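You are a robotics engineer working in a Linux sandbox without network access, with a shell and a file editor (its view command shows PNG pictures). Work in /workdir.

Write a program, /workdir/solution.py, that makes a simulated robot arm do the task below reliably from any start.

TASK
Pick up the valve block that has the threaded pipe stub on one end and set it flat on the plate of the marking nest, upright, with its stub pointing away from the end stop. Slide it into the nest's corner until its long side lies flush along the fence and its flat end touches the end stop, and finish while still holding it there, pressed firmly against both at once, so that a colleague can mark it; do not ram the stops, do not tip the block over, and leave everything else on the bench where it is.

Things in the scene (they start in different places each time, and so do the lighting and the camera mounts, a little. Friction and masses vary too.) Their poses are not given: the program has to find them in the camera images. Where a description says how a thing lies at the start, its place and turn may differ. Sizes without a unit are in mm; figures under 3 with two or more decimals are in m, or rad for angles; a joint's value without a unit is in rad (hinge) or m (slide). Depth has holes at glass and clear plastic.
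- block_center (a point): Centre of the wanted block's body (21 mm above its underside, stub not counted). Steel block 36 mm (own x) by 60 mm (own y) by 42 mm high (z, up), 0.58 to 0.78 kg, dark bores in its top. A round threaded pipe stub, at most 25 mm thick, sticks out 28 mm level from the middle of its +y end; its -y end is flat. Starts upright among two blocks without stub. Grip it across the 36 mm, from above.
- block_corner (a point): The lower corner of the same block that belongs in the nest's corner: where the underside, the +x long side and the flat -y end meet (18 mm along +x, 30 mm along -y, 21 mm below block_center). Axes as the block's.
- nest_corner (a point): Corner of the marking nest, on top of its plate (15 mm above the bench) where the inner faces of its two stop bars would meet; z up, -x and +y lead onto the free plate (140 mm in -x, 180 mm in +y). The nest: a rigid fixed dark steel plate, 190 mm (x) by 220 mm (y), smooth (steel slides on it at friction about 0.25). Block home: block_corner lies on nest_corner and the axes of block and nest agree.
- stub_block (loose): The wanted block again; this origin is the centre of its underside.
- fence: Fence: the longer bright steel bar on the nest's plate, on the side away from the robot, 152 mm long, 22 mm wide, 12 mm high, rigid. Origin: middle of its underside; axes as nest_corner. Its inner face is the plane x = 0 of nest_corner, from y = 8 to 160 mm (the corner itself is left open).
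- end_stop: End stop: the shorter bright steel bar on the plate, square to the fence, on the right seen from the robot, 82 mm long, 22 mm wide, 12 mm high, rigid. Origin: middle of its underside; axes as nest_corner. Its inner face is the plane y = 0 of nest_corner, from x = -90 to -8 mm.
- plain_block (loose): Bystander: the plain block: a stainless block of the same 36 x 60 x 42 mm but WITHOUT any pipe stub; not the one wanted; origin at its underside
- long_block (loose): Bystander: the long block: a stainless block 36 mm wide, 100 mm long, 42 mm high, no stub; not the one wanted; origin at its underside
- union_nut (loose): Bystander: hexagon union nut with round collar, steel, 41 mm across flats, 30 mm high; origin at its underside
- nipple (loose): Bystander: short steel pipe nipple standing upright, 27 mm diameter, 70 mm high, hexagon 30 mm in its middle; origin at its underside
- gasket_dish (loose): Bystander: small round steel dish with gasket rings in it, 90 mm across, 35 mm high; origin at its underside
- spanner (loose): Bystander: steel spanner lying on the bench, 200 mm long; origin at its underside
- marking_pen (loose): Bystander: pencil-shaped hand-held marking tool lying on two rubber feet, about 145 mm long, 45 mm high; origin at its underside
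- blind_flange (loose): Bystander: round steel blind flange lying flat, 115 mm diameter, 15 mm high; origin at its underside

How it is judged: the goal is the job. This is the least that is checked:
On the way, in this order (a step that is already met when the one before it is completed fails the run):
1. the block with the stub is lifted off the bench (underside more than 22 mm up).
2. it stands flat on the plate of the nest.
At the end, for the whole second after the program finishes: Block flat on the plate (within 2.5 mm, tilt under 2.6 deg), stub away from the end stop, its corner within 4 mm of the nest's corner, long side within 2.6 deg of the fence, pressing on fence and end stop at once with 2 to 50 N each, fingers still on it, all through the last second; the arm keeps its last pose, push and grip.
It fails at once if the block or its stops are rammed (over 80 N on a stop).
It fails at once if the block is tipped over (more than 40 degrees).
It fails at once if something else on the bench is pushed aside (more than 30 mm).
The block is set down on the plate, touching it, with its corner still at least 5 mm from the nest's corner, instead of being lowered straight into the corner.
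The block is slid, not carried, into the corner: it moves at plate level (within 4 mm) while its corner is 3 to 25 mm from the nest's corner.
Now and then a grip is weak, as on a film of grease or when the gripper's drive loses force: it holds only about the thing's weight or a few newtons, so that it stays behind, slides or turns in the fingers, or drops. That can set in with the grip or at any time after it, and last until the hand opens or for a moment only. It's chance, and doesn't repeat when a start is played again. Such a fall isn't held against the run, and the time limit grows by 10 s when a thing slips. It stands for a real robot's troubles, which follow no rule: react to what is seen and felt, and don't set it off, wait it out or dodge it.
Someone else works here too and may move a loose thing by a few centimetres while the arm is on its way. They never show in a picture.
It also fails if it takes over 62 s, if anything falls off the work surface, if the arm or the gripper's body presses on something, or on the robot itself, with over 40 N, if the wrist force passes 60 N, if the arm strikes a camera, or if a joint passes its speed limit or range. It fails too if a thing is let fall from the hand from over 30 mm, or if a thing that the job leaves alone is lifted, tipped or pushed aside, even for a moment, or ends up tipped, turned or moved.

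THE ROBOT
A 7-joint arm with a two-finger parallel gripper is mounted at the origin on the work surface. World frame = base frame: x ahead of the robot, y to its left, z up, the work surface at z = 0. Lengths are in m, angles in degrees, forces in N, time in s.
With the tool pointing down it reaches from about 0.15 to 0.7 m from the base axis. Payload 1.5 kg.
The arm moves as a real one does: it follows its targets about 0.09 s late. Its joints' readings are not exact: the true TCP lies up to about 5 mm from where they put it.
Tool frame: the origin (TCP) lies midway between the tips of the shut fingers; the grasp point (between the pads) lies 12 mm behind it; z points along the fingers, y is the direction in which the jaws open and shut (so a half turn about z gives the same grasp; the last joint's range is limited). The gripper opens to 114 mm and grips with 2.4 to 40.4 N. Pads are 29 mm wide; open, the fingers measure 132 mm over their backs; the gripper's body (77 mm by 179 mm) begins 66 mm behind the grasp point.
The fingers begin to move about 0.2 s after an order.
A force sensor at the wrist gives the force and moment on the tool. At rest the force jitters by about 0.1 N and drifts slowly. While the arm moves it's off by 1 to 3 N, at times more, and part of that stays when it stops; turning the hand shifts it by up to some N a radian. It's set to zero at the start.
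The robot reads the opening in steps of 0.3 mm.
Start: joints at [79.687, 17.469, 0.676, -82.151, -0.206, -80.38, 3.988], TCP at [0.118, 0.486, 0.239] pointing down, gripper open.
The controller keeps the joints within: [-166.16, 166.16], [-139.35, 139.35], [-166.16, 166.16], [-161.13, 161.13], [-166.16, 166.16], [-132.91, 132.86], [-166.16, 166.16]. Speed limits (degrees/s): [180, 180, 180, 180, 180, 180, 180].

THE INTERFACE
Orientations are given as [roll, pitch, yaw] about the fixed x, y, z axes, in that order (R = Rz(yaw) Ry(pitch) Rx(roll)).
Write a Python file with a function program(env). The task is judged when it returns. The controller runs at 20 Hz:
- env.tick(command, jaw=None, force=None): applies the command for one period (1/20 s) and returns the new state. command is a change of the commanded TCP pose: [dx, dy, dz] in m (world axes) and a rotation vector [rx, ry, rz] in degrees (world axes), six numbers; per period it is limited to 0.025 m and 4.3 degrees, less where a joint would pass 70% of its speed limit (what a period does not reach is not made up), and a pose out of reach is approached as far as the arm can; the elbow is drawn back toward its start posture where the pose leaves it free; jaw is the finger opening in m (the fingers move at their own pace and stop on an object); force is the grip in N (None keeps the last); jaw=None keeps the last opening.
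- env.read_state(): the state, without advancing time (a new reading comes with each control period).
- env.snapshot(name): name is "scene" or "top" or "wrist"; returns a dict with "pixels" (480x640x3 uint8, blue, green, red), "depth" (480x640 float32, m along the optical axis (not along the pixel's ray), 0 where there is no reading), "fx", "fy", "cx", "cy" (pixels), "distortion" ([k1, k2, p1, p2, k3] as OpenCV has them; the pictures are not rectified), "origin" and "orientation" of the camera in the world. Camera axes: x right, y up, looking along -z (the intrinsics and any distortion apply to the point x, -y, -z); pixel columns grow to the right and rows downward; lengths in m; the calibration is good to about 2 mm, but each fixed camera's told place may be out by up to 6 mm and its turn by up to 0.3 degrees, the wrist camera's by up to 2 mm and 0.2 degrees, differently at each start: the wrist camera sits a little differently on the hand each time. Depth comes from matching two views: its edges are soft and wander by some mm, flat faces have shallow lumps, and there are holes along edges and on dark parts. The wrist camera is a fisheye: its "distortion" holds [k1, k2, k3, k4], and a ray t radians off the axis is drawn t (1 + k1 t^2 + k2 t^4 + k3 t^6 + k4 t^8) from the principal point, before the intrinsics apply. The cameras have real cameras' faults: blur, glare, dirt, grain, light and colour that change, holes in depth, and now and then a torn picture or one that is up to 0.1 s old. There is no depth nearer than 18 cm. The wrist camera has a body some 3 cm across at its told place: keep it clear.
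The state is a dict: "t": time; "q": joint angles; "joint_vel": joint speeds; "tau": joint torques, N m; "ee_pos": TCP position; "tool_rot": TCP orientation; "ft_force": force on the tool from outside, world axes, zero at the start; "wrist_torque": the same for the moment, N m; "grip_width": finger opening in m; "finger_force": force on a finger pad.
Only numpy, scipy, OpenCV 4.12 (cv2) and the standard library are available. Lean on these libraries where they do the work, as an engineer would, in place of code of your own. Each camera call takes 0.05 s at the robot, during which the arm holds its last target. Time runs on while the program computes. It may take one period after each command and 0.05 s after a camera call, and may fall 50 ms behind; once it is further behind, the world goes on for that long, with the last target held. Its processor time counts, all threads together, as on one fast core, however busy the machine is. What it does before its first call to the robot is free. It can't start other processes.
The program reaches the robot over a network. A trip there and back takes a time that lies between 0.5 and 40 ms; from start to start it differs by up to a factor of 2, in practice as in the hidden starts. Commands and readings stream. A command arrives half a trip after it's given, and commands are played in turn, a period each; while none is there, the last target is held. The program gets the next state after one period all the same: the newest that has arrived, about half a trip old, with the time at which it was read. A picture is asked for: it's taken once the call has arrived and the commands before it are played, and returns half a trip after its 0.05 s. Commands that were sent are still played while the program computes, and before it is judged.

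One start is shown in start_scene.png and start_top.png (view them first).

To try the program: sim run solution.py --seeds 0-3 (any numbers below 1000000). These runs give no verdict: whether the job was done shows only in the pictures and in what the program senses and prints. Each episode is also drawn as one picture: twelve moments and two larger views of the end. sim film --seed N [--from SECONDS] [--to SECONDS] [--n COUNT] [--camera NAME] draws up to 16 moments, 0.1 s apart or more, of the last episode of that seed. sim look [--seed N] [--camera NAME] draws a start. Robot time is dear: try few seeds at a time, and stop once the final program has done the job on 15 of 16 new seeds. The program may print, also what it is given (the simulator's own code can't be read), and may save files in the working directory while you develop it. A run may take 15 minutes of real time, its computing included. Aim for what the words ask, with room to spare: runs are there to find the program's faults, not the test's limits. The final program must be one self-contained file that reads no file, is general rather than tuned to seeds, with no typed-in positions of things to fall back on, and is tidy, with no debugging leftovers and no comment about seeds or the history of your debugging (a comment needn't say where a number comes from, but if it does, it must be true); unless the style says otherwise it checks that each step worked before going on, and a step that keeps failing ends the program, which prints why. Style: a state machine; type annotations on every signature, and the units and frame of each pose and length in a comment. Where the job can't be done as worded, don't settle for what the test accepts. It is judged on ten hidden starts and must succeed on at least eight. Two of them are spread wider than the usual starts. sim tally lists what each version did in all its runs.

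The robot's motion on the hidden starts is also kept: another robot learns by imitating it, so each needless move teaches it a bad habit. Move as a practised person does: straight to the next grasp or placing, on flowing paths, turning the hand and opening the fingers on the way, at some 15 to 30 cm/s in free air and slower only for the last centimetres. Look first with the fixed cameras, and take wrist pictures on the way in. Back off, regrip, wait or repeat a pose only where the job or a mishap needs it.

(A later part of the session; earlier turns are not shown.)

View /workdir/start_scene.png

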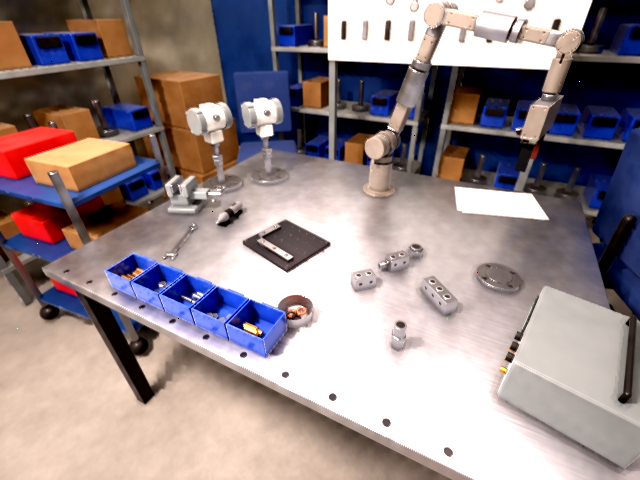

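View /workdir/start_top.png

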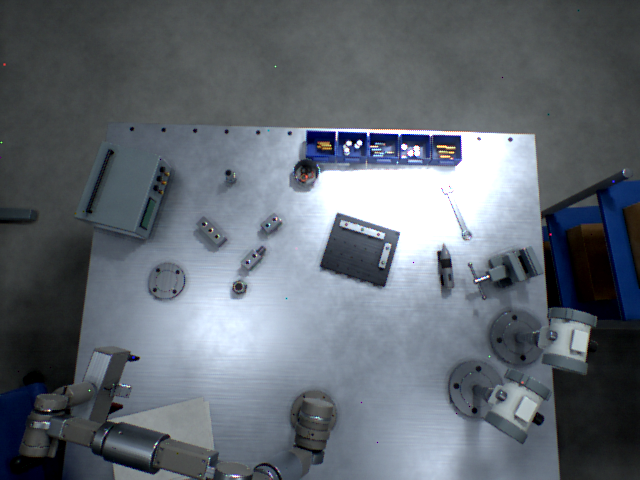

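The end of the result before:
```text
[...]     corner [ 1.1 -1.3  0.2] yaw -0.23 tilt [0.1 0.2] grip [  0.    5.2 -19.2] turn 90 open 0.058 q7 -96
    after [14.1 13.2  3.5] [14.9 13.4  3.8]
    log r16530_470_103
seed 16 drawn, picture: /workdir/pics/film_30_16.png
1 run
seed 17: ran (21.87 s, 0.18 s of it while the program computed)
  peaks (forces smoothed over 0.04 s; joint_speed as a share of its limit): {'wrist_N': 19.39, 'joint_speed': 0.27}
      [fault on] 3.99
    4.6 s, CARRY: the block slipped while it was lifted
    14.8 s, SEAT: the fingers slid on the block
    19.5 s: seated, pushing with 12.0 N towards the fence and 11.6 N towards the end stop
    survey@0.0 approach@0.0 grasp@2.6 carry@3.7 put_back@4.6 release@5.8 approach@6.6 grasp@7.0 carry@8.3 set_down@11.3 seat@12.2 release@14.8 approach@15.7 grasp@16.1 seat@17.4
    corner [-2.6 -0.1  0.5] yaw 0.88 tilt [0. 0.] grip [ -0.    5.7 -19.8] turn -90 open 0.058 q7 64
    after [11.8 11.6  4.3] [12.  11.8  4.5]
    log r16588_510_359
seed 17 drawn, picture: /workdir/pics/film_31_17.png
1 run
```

```bash
cd /workdir; python3 dev/show.py 16530 6.4 22.2 3 | cut -c1-125;  cp pics/a.png pics/b.png; python3 dev/show.py 16588 12 15 2 | cut -c1-125;python3 dev/show.py 16588 4.3 6 2 | cut -c1-125; python3 dev/show.py 16476 9.9 13.6 3 | cut -c1-125
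```

View /workdir/pics/b.png

View /workdir/pics/a.png

```text
6.62 carry  v  4 [-49.2  50.9  85.2] [77.5 -0.2 -0.0] F [-1.1 -0.5 -8.1] off [ 2.1 -0.1  3.1] 35.7 40
6.78 put_ba v  7 [-41.2  53.5  84.2] [82.2  0.2 -0.3] F [ 0.5 -0.9 -7.3] off [ 2.1 -0.1  3.1] 35.7 40
6.92 put_ba v  7 [-35.7  54.4  77.4] [84.3  0.3 -0.6] F [ 0.7 -0.4 -7.1] off [ 2.1 -0.1  3.1] 35.7 40
7.08 put_ba v 11 [-33.5  54.4  64.3] [84.4  0.2 -0.7] F [ 1.5  0.3 -7.5] off [ 2.1 -0.1  3.1] 35.7 40
7.22 put_ba v  8 [-35.7  55.3  52.1] [84.4  0.4 -0.3] F [ 0.3 -0.5 -8.2] off [ 2.1 -0.1  3.1] 35.7 40
7.38 put_ba v  5 [-35.0  55.3  44.7] [84.4  0.3 -0.4] F [ 1.2 -0.4 -6.8] off [ 2.1 -0.1  3.1] 35.7 40
7.53 releas v  0 [-34.1  55.3  43.0] [84.1  0.2 -0.5] F [-0.7  0.7  5.6] off [ 2.1 -0.1  3.1] 35.7 40
7.67 releas v  2 [-33.3  55.7  42.4] [84.0  0.5 -0.8] F [ 0.5  0.4 -0.4] off [ 2.1 -0.1  3.1] 37.7 0
7.83 releas v  2 [-33.4  54.8  42.3] [84.0  0.6 -0.9] F [ 0.1  0.0 -0.4] off [ 2.1 -0.1  3.1] 52.5 0
7.97 releas v  2 [-34.2  54.3  43.4] [83.9  0.6 -0.7] F [ 0.4 -0.1 -0.2] off [ 2.1 -0.1  3.1] 57.6 0
8.12 releas v  7 [-35.3  54.7  49.2] [84.0  0.8 -0.3] F [-0.0  0.3 -1.5] off [ 2.1 -0.1  3.1] 58.0 0
8.28 approa v 17 [-33.9  55.3  71.6] [84.1  0.7 -0.5] F [-0.3 -0.2 -0.9] off [ 2.1 -0.1  3.1] 58.0 0
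8.43 approa v 17 [-33.3  54.7  97.9] [84.1  0.5 -0.3] F [-0.4 -0.4  0.1] off [ 2.1 -0.2  2.9] 58.0 0
8.63 approa v  9 [-32.6  54.1 121.7] [84.1  0.3 -0.3] F [0.5 0.0 0.6] off [ 2.2 -0.3  2.7] 69.3 0
8.78 grasp  v  3 [-33.6  54.3 126.5] [84.2  0.4 -0.2] F [ 0.7 -0.1  0.1] off [ 2.2 -0.3  2.6] 70.0 0
8.93 grasp  v  5 [-31.2  53.7 124.7] [84.3  0.2 -0.9] F [0.7 0.1 0.2] off [ 2.3 -0.2  2.5] 63.8 0
9.08 grasp  v 14 [-33.7  53.7 111.1] [84.4  0.2 -0.7] F [0.9 2.2 1.4] off [ 2.5 -0.2  2.6] 58.3 0
9.23 grasp  v 17 [-34.0  54.0  86.0] [84.4  0.2 -0.6] F [-0.9  0.2 -0.9] off [ 2.7 -0.3  2.7] 58.0 0
9.38 grasp  v 15 [-34.1  54.1  61.7] [84.4  0.3 -0.6] F [-0.1  0.1 -1.2] off [ 2.8 -0.2  2.7] 58.0 0
9.53 grasp  v  9 [-34.5  54.2  45.0] [84.4  0.3 -0.5] F [ 0.6  1.0 -0.1] off [ 2.9 -0.2  2.9] 58.0 0
9.68 grasp  v  2 [-34.7  54.2  39.0] [84.4  0.3 -0.4] F [ 0.1  0.1 -0.2] off [ 2.9 -0.2  3.0] 56.3 0
9.83 grasp  v  0 [-34.8  54.2  38.1] [84.4  0.3 -0.4] F [0.4 0.0 0.2] off [ 2.9 -0.2  3.0] 41.2 0
9.98 grasp  v  0 [-33.8  54.2  38.0] [84.4  0.3 -0.5] F [0.7 0.1 2.0] off [ 2.9 -0.2  3.0] 36.0 40
10.19 seat   v  0 [-34.0  54.2  37.9] [84.4  0.2 -0.3] F [0.6 0.6 4.1] off [ 2.9 -0.2  3.0] 35.7 40
10.34 seat   v  0 [-33.9  54.2  37.6] [84.5  0.2  0.4] F [-1.5  0.5  4.8] off [ 2.9 -0.2  3.0] 35.7 40
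10.49 seat   v  4 [-30.0  51.9  36.9] [84.9  0.1  0.2] F [-1.0  1.5  3.1] off [ 2.9 -0.2  3.0] 35.7 40
10.64 seat   v  4 [-26.2  48.2  36.8] [84.2  0.0 -0.0] F [-0.6  1.6  2.3] off [ 2.9 -0.2  3.0] 35.7 40
10.79 seat   v  4 [-22.4  43.0  36.8] [84.1 -0.1 -0.2] F [-0.9  2.3  1.9] off [ 2.9 -0.2  3.0] 35.7 40
10.94 seat   v  4 [-19.1  38.4  36.8] [84.1 -0.1 -0.1] F [-1.2  2.1  2.1] off [ 2.9 -0.2  3.0] 35.7 40
11.09 seat   v  2 [-17.0  34.7  36.7] [84.3 -0.0  0.1] F [-3.1  1.9  2.5] off [ 2.9 -0.2  3.0] 35.7 40
11.24 seat   v  2 [-16.9  31.7  35.8] [84.4  0.1  0.6] F [-7.0  3.5  3.6] off [ 2.9 -0.2  3.0] 36.0 40
11.51 seat   v  0 [-16.9  29.9  35.7] [84.4  0.2  0.8] F [-9.8  4.5  5.8] off [ 2.9 -0.2  3.0] 35.7 40
11.66 releas v  0 [-16.9  29.9  35.7] [84.4  0.2  0.8] F [-8.5  4.1  5.2] off [ 2.9 -0.2  3.0] 35.7 40
11.81 releas v  4 [-14.2  29.1  35.3] [84.0  0.2  0.3] F [ 0.7  1.0 -0.3] off [ 2.9 -0.2  3.0] 41.8 0
11.96 releas v  5 [-16.8  27.4  35.0] [83.9  0.3  0.6] F [-0.9  0.5 -0.3] off [ 2.9 -0.2  3.0] 56.3 0
12.11 releas v  4 [-17.1  26.0  35.8] [83.7  0.4  0.7] F [0.3 0.3 0.0] off [ 2.9 -0.2  3.0] 58.0 0
12.26 releas v 12 [-18.7  27.4  46.6] [83.8  0.6  1.1] F [0.2 1.1 0.2] off [ 2.9 -0.2  3.0] 58.0 0
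12.41 approa v 18 [-16.6  27.9  72.5] [83.9  0.4  0.7] F [-0.7 -0.3  0.1] off [ 2.9 -0.2  3.0] 58.0 0
12.56 approa v 17 [-16.1  28.7  99.3] [83.9  0.3  0.2] F [ 0.7 -0.7  0.3] off [ 2.9 -0.5  3.0] 58.0 0
12.78 approa v  8 [-16.5  29.7 123.8] [84.0  0.2 -0.1] F [ 0.5 -0.5  0.1] off [ 2.9 -0.7  3.0] 69.6 0
12.93 grasp  v  2 [-17.2  30.4 127.1] [84.1  0.3 -0.0] F [ 0.0  0.6 -0.2] off [ 2.9 -0.7  3.0] 70.0 0
13.07 grasp  v  6 [-16.1  31.8 124.7] [83.8  0.2 -0.5] F [-0.3  0.1  0.0] off [ 2.9 -0.8  2.9] 63.8 0
13.22 grasp  v 12 [-17.2  35.5 111.2] [84.0  0.2 -0.5] F [-0.1  0.1  0.5] off [ 3.0 -0.7  2.9] 58.3 0
13.38 grasp  v 17 [-17.1  36.8  86.4] [84.1  0.2 -0.5] F [-1.4  0.3  0.4] off [ 3.1 -0.7  3.0] 58.0 0
13.53 grasp  v 15 [-17.5  36.2  62.1] [84.0  0.2 -0.4] F [ 1.1  0.2 -0.6] off [ 3.4 -0.7  3.2] 58.0 0
13.68 grasp  v  9 [-18.0  35.6  45.1] [84.0  0.2 -0.3] F [ 0.4  0.6 -0.1] off [ 3.5 -0.5  3.3] 58.0 0
13.82 grasp  v  2 [-18.4  34.8  38.8] [83.9  0.2 -0.2] F [ 0.5  0.1 -0.1] off [ 3.6 -0.4  3.5] 56.3 0
13.97 grasp  v  0 [-18.4  34.4  38.0] [83.8  0.2 -0.2] F [ 0.3 -0.0 -0.0] off [ 3.6 -0.4  3.5] 41.2 0
14.12 grasp  v  0 [-17.1  34.1  38.0] [84.0  0.2 -0.4] F [ 0.7 -0.1  1.1] off [ 3.6 -0.4  3.5] 36.0 40
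14.33 carry  v  0 [-17.1  34.1  37.9] [84.0  0.2 -0.4] F [ 2.2 -0.3  0.8] off [ 3.6 -0.4  3.6] 36.0 40
14.48 carry  v  6 [-22.4  35.2  38.4] [83.9  0.5  0.6] F [ 0.7 -0.1 -6.9] off [ 3.6 -0.3  3.6] 35.7 40
14.63 carry  v 14 [-29.1  36.0  51.1] [83.7  0.7  1.4] F [-1.0 -0.5 -8.3] off [ 3.4 -0.2  3.2] 35.7 40
14.91 set_do v  8 [-29.0  46.0  78.3] [83.9  0.3  0.0] F [ 0.2 -0.4 -7.9] off [ 3.2 -0.2  3.0] 35.7 40
15.06 set_do v  8 [-35.1  55.1  82.3] [84.2  0.1  0.0] F [ 0.1  0.1 -5.1] off [ 3.2 -0.2  3.0] 35.7 40
15.21 set_do v  5 [-35.9  59.5  74.4] [84.3  0.2 -0.2] F [-0.1  0.3 -5.5] off [ 3.2 -0.2  3.0] 35.7 40
15.36 set_do v 12 [-34.7  55.4  58.2] [84.1 -0.0 -0.5] F [ 0.9  0.3 -7.1] off [ 3.2 -0.2  3.0] 35.7 40
15.51 set_do v  7 [-38.8  53.7  44.5] [83.9  0.1  0.2] F [-0.1 -0.5 -7.1] off [ 3.2 -0.2  3.0] 35.7 40
15.66 set_do v  3 [-36.7  54.2  40.1] [83.8  0.0 -0.1] F [ 0.3  0.1 -6.4] off [ 3.2 -0.2  3.0] 35.7 40
15.81 set_do v  2 [-36.0  54.5  38.2] [83.8  0.0 -0.2] F [ 0.2  0.5 -4.7] off [ 3.2 -0.2  3.0] 35.7 40
15.96 set_do v  0 [-35.9  54.5  38.1] [84.0 -0.1 -0.1] F [-0.0  0.0  1.7] off [ 3.2 -0.2  3.0] 35.7 40
16.11 seat   v  0 [-35.7  54.3  37.9] [84.5 -0.1 -0.2] F [-1.6  0.5  9.5] off [ 3.2 -0.2  3.0] 35.7 40
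16.26 seat   v  1 [-35.3  54.3  38.0] [84.6 -0.0  0.1] F [-2.8  0.4  9.3] off [ 3.2 -0.2  3.0] 35.7 40
16.41 seat   v  2 [-32.3  53.5  38.0] [84.7  0.1  0.1] F [-1.9  2.1  7.5] off [ 3.2 -0.2  3.0] 35.7 40
16.56 seat   v  3 [-29.1  51.2  38.0] [84.7  0.1  0.1] F [-1.7  1.6  5.9] off [ 3.2 -0.2  3.0] 35.7 40
16.71 seat   v  3 [-25.8  48.4  38.0] [84.7  0.1  0.1] F [-1.0  1.3  5.1] off [ 3.2 -0.2  3.0] 35.7 40
16.86 seat   v  4 [-22.3  45.0  38.0] [84.7  0.0 -0.0] F [-0.9  1.2  5.3] off [ 3.2 -0.2  3.0] 35.7 40
17.01 seat   v  4 [-18.6  41.0  37.9] [84.6  0.0 -0.1] F [-1.3  2.0  5.2] off [ 3.2 -0.2  3.0] 35.7 40
17.16 seat   v  1 [-16.8  38.5  38.0] [84.2  0.2  0.2] F [-3.4  3.6  7.1] off [ 3.2 -0.2  3.0] 35.7 40
17.31 seat   v  2 [-16.7  36.7  38.1] [84.2  0.3  0.7] F [-7.1  4.7  9.0] off [ 3.2 -0.2  3.0] 35.7 40
17.46 seat   v  2 [-16.7  34.1  38.2] [84.2  0.3  0.8] F [-8.8  5.5  8.8] off [ 3.2 -0.2  3.0] 35.7 40
17.61 seat   v  0 [-16.6  34.0  38.1] [84.1  0.4  0.7] F [-10.8   8.0  11.0] off [ 3.2 -0.2  3.0] 35.7 40
17.76 seat   v  0 [-16.6  34.0  38.1] [84.2  0.4  0.6] F [-13.9   9.2  13.4] off [ 3.2 -0.2  3.0] 35.7 40
17.91 seat   v  0 [-16.7  34.0  38.0] [84.2  0.3  0.3] F [-13.1   8.8  11.1] off [ 3.2 -0.2  3.0] 35.7 40
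18.06 seat   v  0 [-16.8  34.0  38.0] [84.2  0.3 -0.1] F [-11.9   9.2   8.6] off [ 3.2 -0.2  3.0] 35.7 40
18.21 seat   v  0 [-16.8  34.0  38.0] [84.2  0.3 -0.1] F [-11.3   9.9   8.0] off [ 3.2 -0.2  3.0] 35.7 40
18.36 seat   v  0 [-16.8  34.0  38.0] [84.2  0.3 -0.1] F [-11.3  10.6   7.9] off [ 3.2 -0.2  3.0] 35.7 40
18.51 seat   v  0 [-16.8  34.0  38.0] [84.2  0.2 -0.1] F [-10.4  11.2   7.2] off [ 3.2 -0.2  3.0] 35.7 40
18.66 seat   v  0 [-16.8  33.9  38.0] [84.2  0.2 -0.0] F [-9.5 11.2  3.7] off [ 3.2 -0.2  3.0] 35.7 40
18.81 seat   v  0 [-16.8  33.9  38.1] [84.2  0.1  0.1] F [-9.5 10.8 -0.1] off [ 3.2 -0.2  3.0] 35.7 40
18.96 seat   v  0 [-16.7  33.9  38.1] [84.2  0.1  0.2] F [-11.3  11.6   2.2] off [ 3.2 -0.2  3.0] 35.7 40
19.11 seat   v  0 [-16.7  33.9  38.1] [84.2  0.1  0.2] F [-11.4  11.9   2.2] off [ 3.2 -0.2  3.0] 35.7 40
19.26 seat   v  0 [-16.7  33.9  38.1] [84.2  0.1  0.2] F [-12.8  12.1   2.8] off [ 3.2 -0.2  3.0] 35.7 40
19.41 seat   v  0 [-16.7  33.9  38.1] [84.2  0.1  0.2] F [-14.1  13.2   6.5] off [ 3.2 -0.2  3.0] 35.7 40
19.56 seat   v  0 [-16.8  33.9  38.0] [84.2 -0.1 -0.0] F [-13.3  12.7   7.8] off [ 3.2 -0.2  3.0] 35.7 40
19.71 seat   v  0 [-16.8  33.9  38.0] [84.2 -0.1 -0.2] F [-11.8  12.1   5.6] off [ 3.2 -0.2  3.0] 35.7 40
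19.86 seat   v  0 [-16.8  33.9  38.0] [84.2 -0.1 -0.2] F [-11.7  12.2   5.6] off [ 3.2 -0.2  3.0] 35.7 40
20.01 seat   v  0 [-16.8  33.9  38.0] [84.2 -0.1 -0.2] F [-10.0  11.9   4.6] off [ 3.2 -0.2  3.0] 35.7 40
20.16 seat   v  0 [-16.8  33.9  38.1] [84.2 -0.1 -0.1] F [-8.5 11.2 -1.8] off [ 3.2 -0.2  3.0] 35.7 40
20.31 seat   v  0 [-16.8  33.9  38.1] [84.2 -0.0  0.1] F [-9.8 11.8  0.4] off [ 3.2 -0.2  3.0] 35.7 40
20.46 seat   v  0 [-16.7  33.9  38.1] [84.2  0.0  0.3] F [-11.8  12.4   2.3] off [ 3.2 -0.2  3.0] 35.7 40
20.61 seat   v  0 [-16.7  33.9  38.1] [84.2  0.0  0.3] F [-12.2  12.6   2.5] off [ 3.2 -0.2  3.0] 35.7 40
20.76 seat   v  0 [-16.7  33.9  38.1] [84.2  0.0  0.2] F [-14.3  12.8   4.7] off [ 3.2 -0.2  3.0] 35.7 40
20.91 seat   v  0 [-16.8  33.9  38.0] [84.2 -0.0  0.1] F [-14.0  12.1   7.8] off [ 3.2 -0.2  3.0] 35.7 40
21.06 seat   v  0 [-16.8  33.9  38.0] [84.2 -0.1 -0.2] F [-12.5  11.2   5.4] off [ 3.2 -0.2  3.0] 35.7 40
21.21 seat   v  0 [-16.8  33.9  38.0] [84.2 -0.0 -0.2] F [-12.1  11.6   5.4] off [ 3.2 -0.2  3.0] 35.7 40
21.36 seat   v  0 [-16.8  33.9  38.0] [84.2 -0.0 -0.2] F [-11.1  11.7   4.8] off [ 3.2 -0.2  3.0] 35.7 40
21.51 seat   v  0 [-16.8  33.9  38.0] [84.2 -0.0 -0.2] F [-9.5 11.2  2.2] off [ 3.2 -0.2  3.0] 35.7 40
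21.66 seat   v  0 [-16.8  33.9  38.1] [84.2  0.1 -0.1] F [-8.9 11.7 -1.4] off [ 3.2 -0.2  3.0] 35.7 40
21.81 seat   v  0 [-16.7  33.9  38.1] [84.2  0.1  0.2] F [-11.2  12.6   1.6] off [ 3.2 -0.2  3.0] 35.7 40
21.96 seat   v  0 [-16.7  33.9  38.1] [84.2  0.1  0.2] F [-11.8  12.8   2.3] off [ 3.2 -0.2  3.0] 35.7 40
22.11 seat   v  0 [-16.7  33.9  38.1] [84.2  0.1  0.2] F [-13.3  13.1   3.1] off [ 3.2 -0.2  3.0] 35.7 40
12.02 set_do v  4 [-37.5  53.9  40.9] [-84.2  -0.0   0.8] F [ 0.6 -2.6 -5.1] off [ 4.0 -0.4  3.5] 35.7 40
12.12 set_do v  2 [-36.6  51.3  38.9] [-84.2  -0.2   0.5] F [ 1.9 -2.5 -3.8] off [ 4.0 -0.4  3.5] 35.7 40
12.22 seat   v  0 [-36.7  50.9  38.8] [-84.2  -0.3   0.6] F [-0.0 -2.4  5.9] off [ 4.0 -0.4  3.5] 35.7 40
12.32 seat   v  0 [-36.8  50.9  38.8] [-84.2  -0.2   0.6] F [ 0.1 -1.9  5.7] off [ 4.0 -0.4  3.5] 35.7 40
12.42 seat   v  0 [-36.8  51.0  38.7] [-84.1   0.0   0.6] F [-1.5 -1.0  8.5] off [ 4.0 -0.4  3.5] 35.7 40
12.52 seat   v  2 [-36.0  50.2  38.7] [-84.1   0.2   0.5] F [-1.8 -0.0  9.1] off [ 4.0 -0.4  3.5] 35.7 40
12.62 seat   v  2 [-34.3  48.5  38.6] [-84.1   0.2   0.4] F [-1.5 -0.3  7.1] off [ 4.0 -0.4  3.5] 35.7 40
12.72 seat   v  3 [-32.5  46.7  38.7] [-84.3   0.2   0.2] F [-0.3 -0.7  3.5] off [ 4.0 -0.4  3.5] 35.7 40
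12.82 seat   v  5 [-29.6  44.3  38.8] [-84.4   0.1  -0.1] F [ 0.2 -1.5 -1.5] off [ 4.0 -0.4  3.5] 35.7 40
12.92 seat   v  4 [-26.4  41.7  38.8] [-84.1  -0.0  -0.3] F [-0.3 -1.4 -0.5] off [ 4.0 -0.4  3.5] 35.7 40
13.02 seat   v  5 [-23.2  38.5  38.8] [-84.2  -0.1  -0.4] F [ 0.6 -1.7  0.6] off [ 4.0 -0.4  3.5] 35.7 40
13.12 seat   v  3 [-21.1  36.1  38.7] [-84.4  -0.1  -0.2] F [-1.2 -0.5  3.4] off [ 4.0 -0.4  3.5] 35.7 40
13.22 seat   v  2 [-21.0  34.4  38.6] [-84.4   0.0   0.3] F [-5.3  1.6  7.6] off [ 4.0 -0.4  3.5] 35.7 40
13.32 seat   v  2 [-20.9  31.8  38.6] [-84.4   0.1   0.5] F [-7.2  2.2  6.2] off [ 4.0 -0.4  3.5] 35.7 40
13.42 seat   v  0 [-20.9  31.7  38.5] [-84.4   0.3   0.7] F [-9.3  4.0  8.9] off [ 4.0 -0.4  3.5] 35.7 40
13.52 seat   v  1 [-20.9  31.3  38.3] [-84.4   0.4   0.7] F [-9.5  5.9 11.5] off [ 4.0 -0.4  3.5] 35.7 40
13.62 seat   v  1 [-20.9  30.3  37.8] [-84.4   0.4   0.7] F [-10.6   5.6  11.2] off [ 4.0 -0.4  3.5] 36.0 40
13.72 seat   v  0 [-20.8  29.6  37.5] [-84.4   0.4   0.7] F [-11.9   7.0  10.0] off [ 4.0 -0.4  3.5] 36.0 40
13.82 seat   v  0 [-20.9  29.4  37.4] [-84.3   0.3   0.5] F [-11.7   7.7   9.2] off [ 4.0 -0.4  3.5] 36.0 40
13.92 seat   v  0 [-20.9  29.4  37.4] [-84.3   0.3   0.3] F [-11.3   7.8   7.9] off [ 4.0 -0.4  3.5] 36.0 40
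14.02 seat   v  0 [-20.9  29.3  37.4] [-84.3   0.2   0.1] F [-10.9   7.8   7.3] off [ 4.0 -0.4  3.5] 36.0 40
14.12 seat   v  0 [-20.9  29.2  37.4] [-84.3   0.2   0.1] F [-10.7   7.7   6.9] off [ 4.0 -0.4  3.5] 36.0 40
14.22 seat   v  0 [-20.9  29.2  37.4] [-84.3   0.1   0.1] F [-10.8   8.4   6.7] off [ 4.0 -0.4  3.5] 36.0 40
14.32 seat   v  0 [-20.9  29.2  37.4] [-84.4   0.1   0.1] F [-11.0   8.6   6.4] off [ 4.0 -0.4  3.5] 36.0 40
14.42 seat   v  0 [-20.9  29.2  37.4] [-84.4   0.1   0.1] F [-10.9   8.8   6.1] off [ 4.0 -0.4  3.5] 36.0 40
14.52 seat   v  0 [-20.9  29.2  37.4] [-84.4   0.1   0.1] F [-10.9   8.8   5.7] off [ 4.0 -0.4  3.5] 36.0 40
14.68 seat   v  0 [-20.9  29.2  37.4] [-84.4   0.1   0.1] F [-10.9   8.8   5.6] off [ 4.0 -0.4  3.5] 36.0 40
14.84 releas v  0 [-20.8  29.2  37.4] [-84.4   0.1   0.1] F [-11.0   8.9   5.6] off [ 4.0 -0.4  3.5] 36.0 40
14.94 releas v  0 [-20.8  29.2  37.4] [-84.4   0.0   0.1] F [-11.8   8.9   7.5] off [ 4.0 -0.4  3.5] 36.0 40
4.34 carry  v 17 [-14.9 631.2  57.1] [56.2 -0.3  0.3] F [ 0.6  0.3 -6.1] off [ 2.6 -0.7  2.1] 35.7 40
4.57 carry  v  7 [-12.9 624.6  76.8] [53.6 -0.1 -0.1] F [ 0.9 -1.3 -5.7] off [ 2.6 -0.8  2.0] 35.7 40
4.67 put_ba v  9 [-11.5 617.9  80.4] [51.6  0.2 -0.3] F [ 1.7  1.5 -7.5] off [ 2.6 -0.7  2.0] 35.7 40
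4.77 put_ba v 11 [-12.6 606.7  84.6] [50.4 -0.3  0.1] F [-0.8 -0.8 -5.3] off [ 2.6 -0.5  2.0] 35.7 40
4.87 put_ba v  4 [ -9.5 604.8  85.7] [51.9 -0.9 -0.3] F [ 2.9 -3.2 -5.6] off [ 2.6 -0.5  2.0] 35.7 40
4.97 put_ba v 20 [-10.0 621.2  85.2] [53.6  0.1 -0.2] F [ 0.9  1.4 -5.5] off [ 2.6 -0.5  2.0] 35.7 40
5.07 put_ba v 16 [-11.8 637.4  79.1] [56.2  0.6 -0.3] F [ 0.6  3.3 -4.8] off [ 2.6 -0.5  2.0] 35.7 40
5.17 put_ba v 10 [-11.7 637.0  70.0] [56.6 -0.0 -0.2] F [-0.9 -1.3 -4.9] off [ 2.6 -0.5  2.0] 35.7 40
5.27 put_ba v 12 [ -8.5 635.5  59.2] [56.4  0.1 -0.5] F [ 0.6  0.7 -6.0] off [ 2.6 -0.5  2.0] 35.7 40
5.37 put_ba v 11 [ -8.1 633.4  48.8] [56.3 -0.1 -0.4] F [ 0.9 -0.8 -6.1] off [ 2.6 -0.5  2.0] 35.7 40
5.47 put_ba v  8 [-10.9 633.3  40.4] [56.4 -0.2 -0.0] F [ 0.5  0.4 -5.9] off [ 2.6 -0.5  2.0] 35.7 40
5.57 put_ba v  5 [-11.5 633.8  35.5] [56.5 -0.3 -0.0] F [ 0.0 -0.1 -5.6] off [ 2.6 -0.5  2.0] 35.7 40
5.67 put_ba v  5 [-10.0 635.4  31.3] [56.5 -0.1 -0.3] F [-0.3  0.1 -6.2] off [ 2.6 -0.5  2.0] 35.7 40
5.77 put_ba v  1 [ -9.6 635.8  28.9] [56.3 -0.1 -0.4] F [0.8 0.8 2.1] off [ 2.6 -0.5  2.0] 35.7 40
5.87 releas v  0 [ -9.5 635.9  28.7] [56.3 -0.1 -0.4] F [-0.3  0.2  9.5] off [ 2.6 -0.5  2.0] 35.7 40
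5.97 releas v  0 [ -9.5 635.9  28.7] [56.2 -0.1 -0.5] F [0.1 0.6 9.4] off [ 2.6 -0.5  2.0] 35.7 40
10.03 approa v  2 [-39.3 109.8 128.9] [114.3  -0.1  -0.6] F [ 0.2 -0.8  0.7] off [ 2.5 -1.0  2.9] 70.0 0
10.18 approa v  9 [-41.3 116.2 123.3] [118.8  -0.1  -0.5] F [ 0.2 -0.3 -0.0] off [ 2.6 -1.1  3.0] 70.0 0
10.39 approa v  6 [-42.1 129.1 116.4] [125.2   0.1  -0.2] F [-0.0  0.3  0.4] off [ 2.7 -1.2  3.0] 70.0 0
10.54 grasp  v  3 [-43.1 129.7 114.3] [126.5  -0.0  -0.2] F [ 0.2 -0.5  0.6] off [ 2.6 -1.2  2.9] 70.0 0
10.69 grasp  v  4 [-43.3 130.0 109.6] [127.6  -0.0  -0.4] F [ 0.3 -0.8  1.3] off [ 2.6 -1.3  2.8] 63.8 0
10.84 grasp  v 15 [-43.2 130.0  92.6] [127.8  -0.0  -0.4] F [ 0.7 -1.0 -0.2] off [ 2.7 -1.4  2.8] 58.3 0
10.99 grasp  v 16 [-43.5 130.3  68.5] [127.9  -0.0  -0.3] F [ 1.8 -0.8  1.3] off [ 2.7 -1.5  2.8] 58.0 0
11.14 grasp  v 11 [-43.7 130.5  48.6] [127.9   0.0  -0.2] F [ 0.9 -1.0 -0.0] off [ 2.8 -1.6  2.8] 58.0 0
11.29 grasp  v  4 [-43.9 130.6  39.0] [127.9   0.0  -0.1] F [ 0.2 -0.3 -0.7] off [ 2.8 -1.6  2.9] 58.0 0
11.44 grasp  v  0 [-43.7 130.4  37.7] [127.9   0.0  -0.2] F [-0.0 -0.7  0.3] off [ 2.8 -1.6  2.9] 46.6 0
11.59 grasp  v  0 [-43.8 130.4  37.5] [127.8  -0.0  -0.1] F [-0.0 -0.5  1.3] off [ 2.8 -1.6  2.9] 36.0 40
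11.80 carry  v  0 [-43.8 130.4  37.5] [127.8  -0.0  -0.1] F [-0.4 -0.2  2.4] off [ 2.8 -1.6  2.9] 36.0 40
11.95 carry  v  0 [-43.8 130.4  37.6] [127.8   0.0  -0.1] F [ 1.6 -1.8 -4.1] off [ 2.8 -1.4  3.1] 36.0 40
12.10 carry  v 11 [-51.8 134.2  47.0] [127.6   0.3   1.4] F [-2.5  0.4 -6.8] off [ 2.8 -1.0  3.2] 36.0 40
12.32 carry  v  7 [-42.0 122.2  72.4] [125.4   0.1  -0.0] F [ 0.2 -0.3 -6.8] off [ 2.7 -1.1  3.0] 36.0 40
12.47 carry  v 24 [-40.2 101.8  84.8] [120.2   0.1  -0.4] F [ 0.8  0.3 -5.6] off [ 2.6 -1.1  3.0] 36.0 40
12.68 set_do v  6 [-44.2  74.1  86.2] [113.2   0.2   0.3] F [-1.4  3.2 -6.8] off [ 2.6 -1.1  3.0] 36.0 40
12.82 set_do v 10 [-36.9  57.4  82.0] [109.5  -0.1  -0.5] F [ 0.4 -0.7 -4.0] off [ 2.6 -1.1  3.0] 36.0 40
12.97 set_do v 10 [-37.3  54.1  68.0] [108.5  -0.0  -0.1] F [-0.1  0.0 -6.1] off [ 2.6 -1.1  3.0] 36.0 40
13.12 set_do v 10 [-34.5  54.1  51.4] [108.8  -0.1  -0.4] F [-0.0  0.5 -6.6] off [ 2.6 -1.1  3.0] 36.0 40
13.28 set_do v  4 [-36.9  56.7  41.2] [108.9   0.0   0.1] F [-0.2 -0.5 -7.3] off [ 2.6 -1.1  3.0] 36.0 40
13.43 set_do v  2 [-34.3  55.4  39.2] [109.0  -0.1  -0.4] F [ 0.2 -0.4 -6.2] off [ 2.6 -1.1  3.0] 36.0 40
13.57 set_do v  0 [-34.9  55.6  37.5] [109.0  -0.1  -0.2] F [ 0.4 -0.3 -1.3] off [ 2.6 -1.1  3.0] 36.0 40
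```

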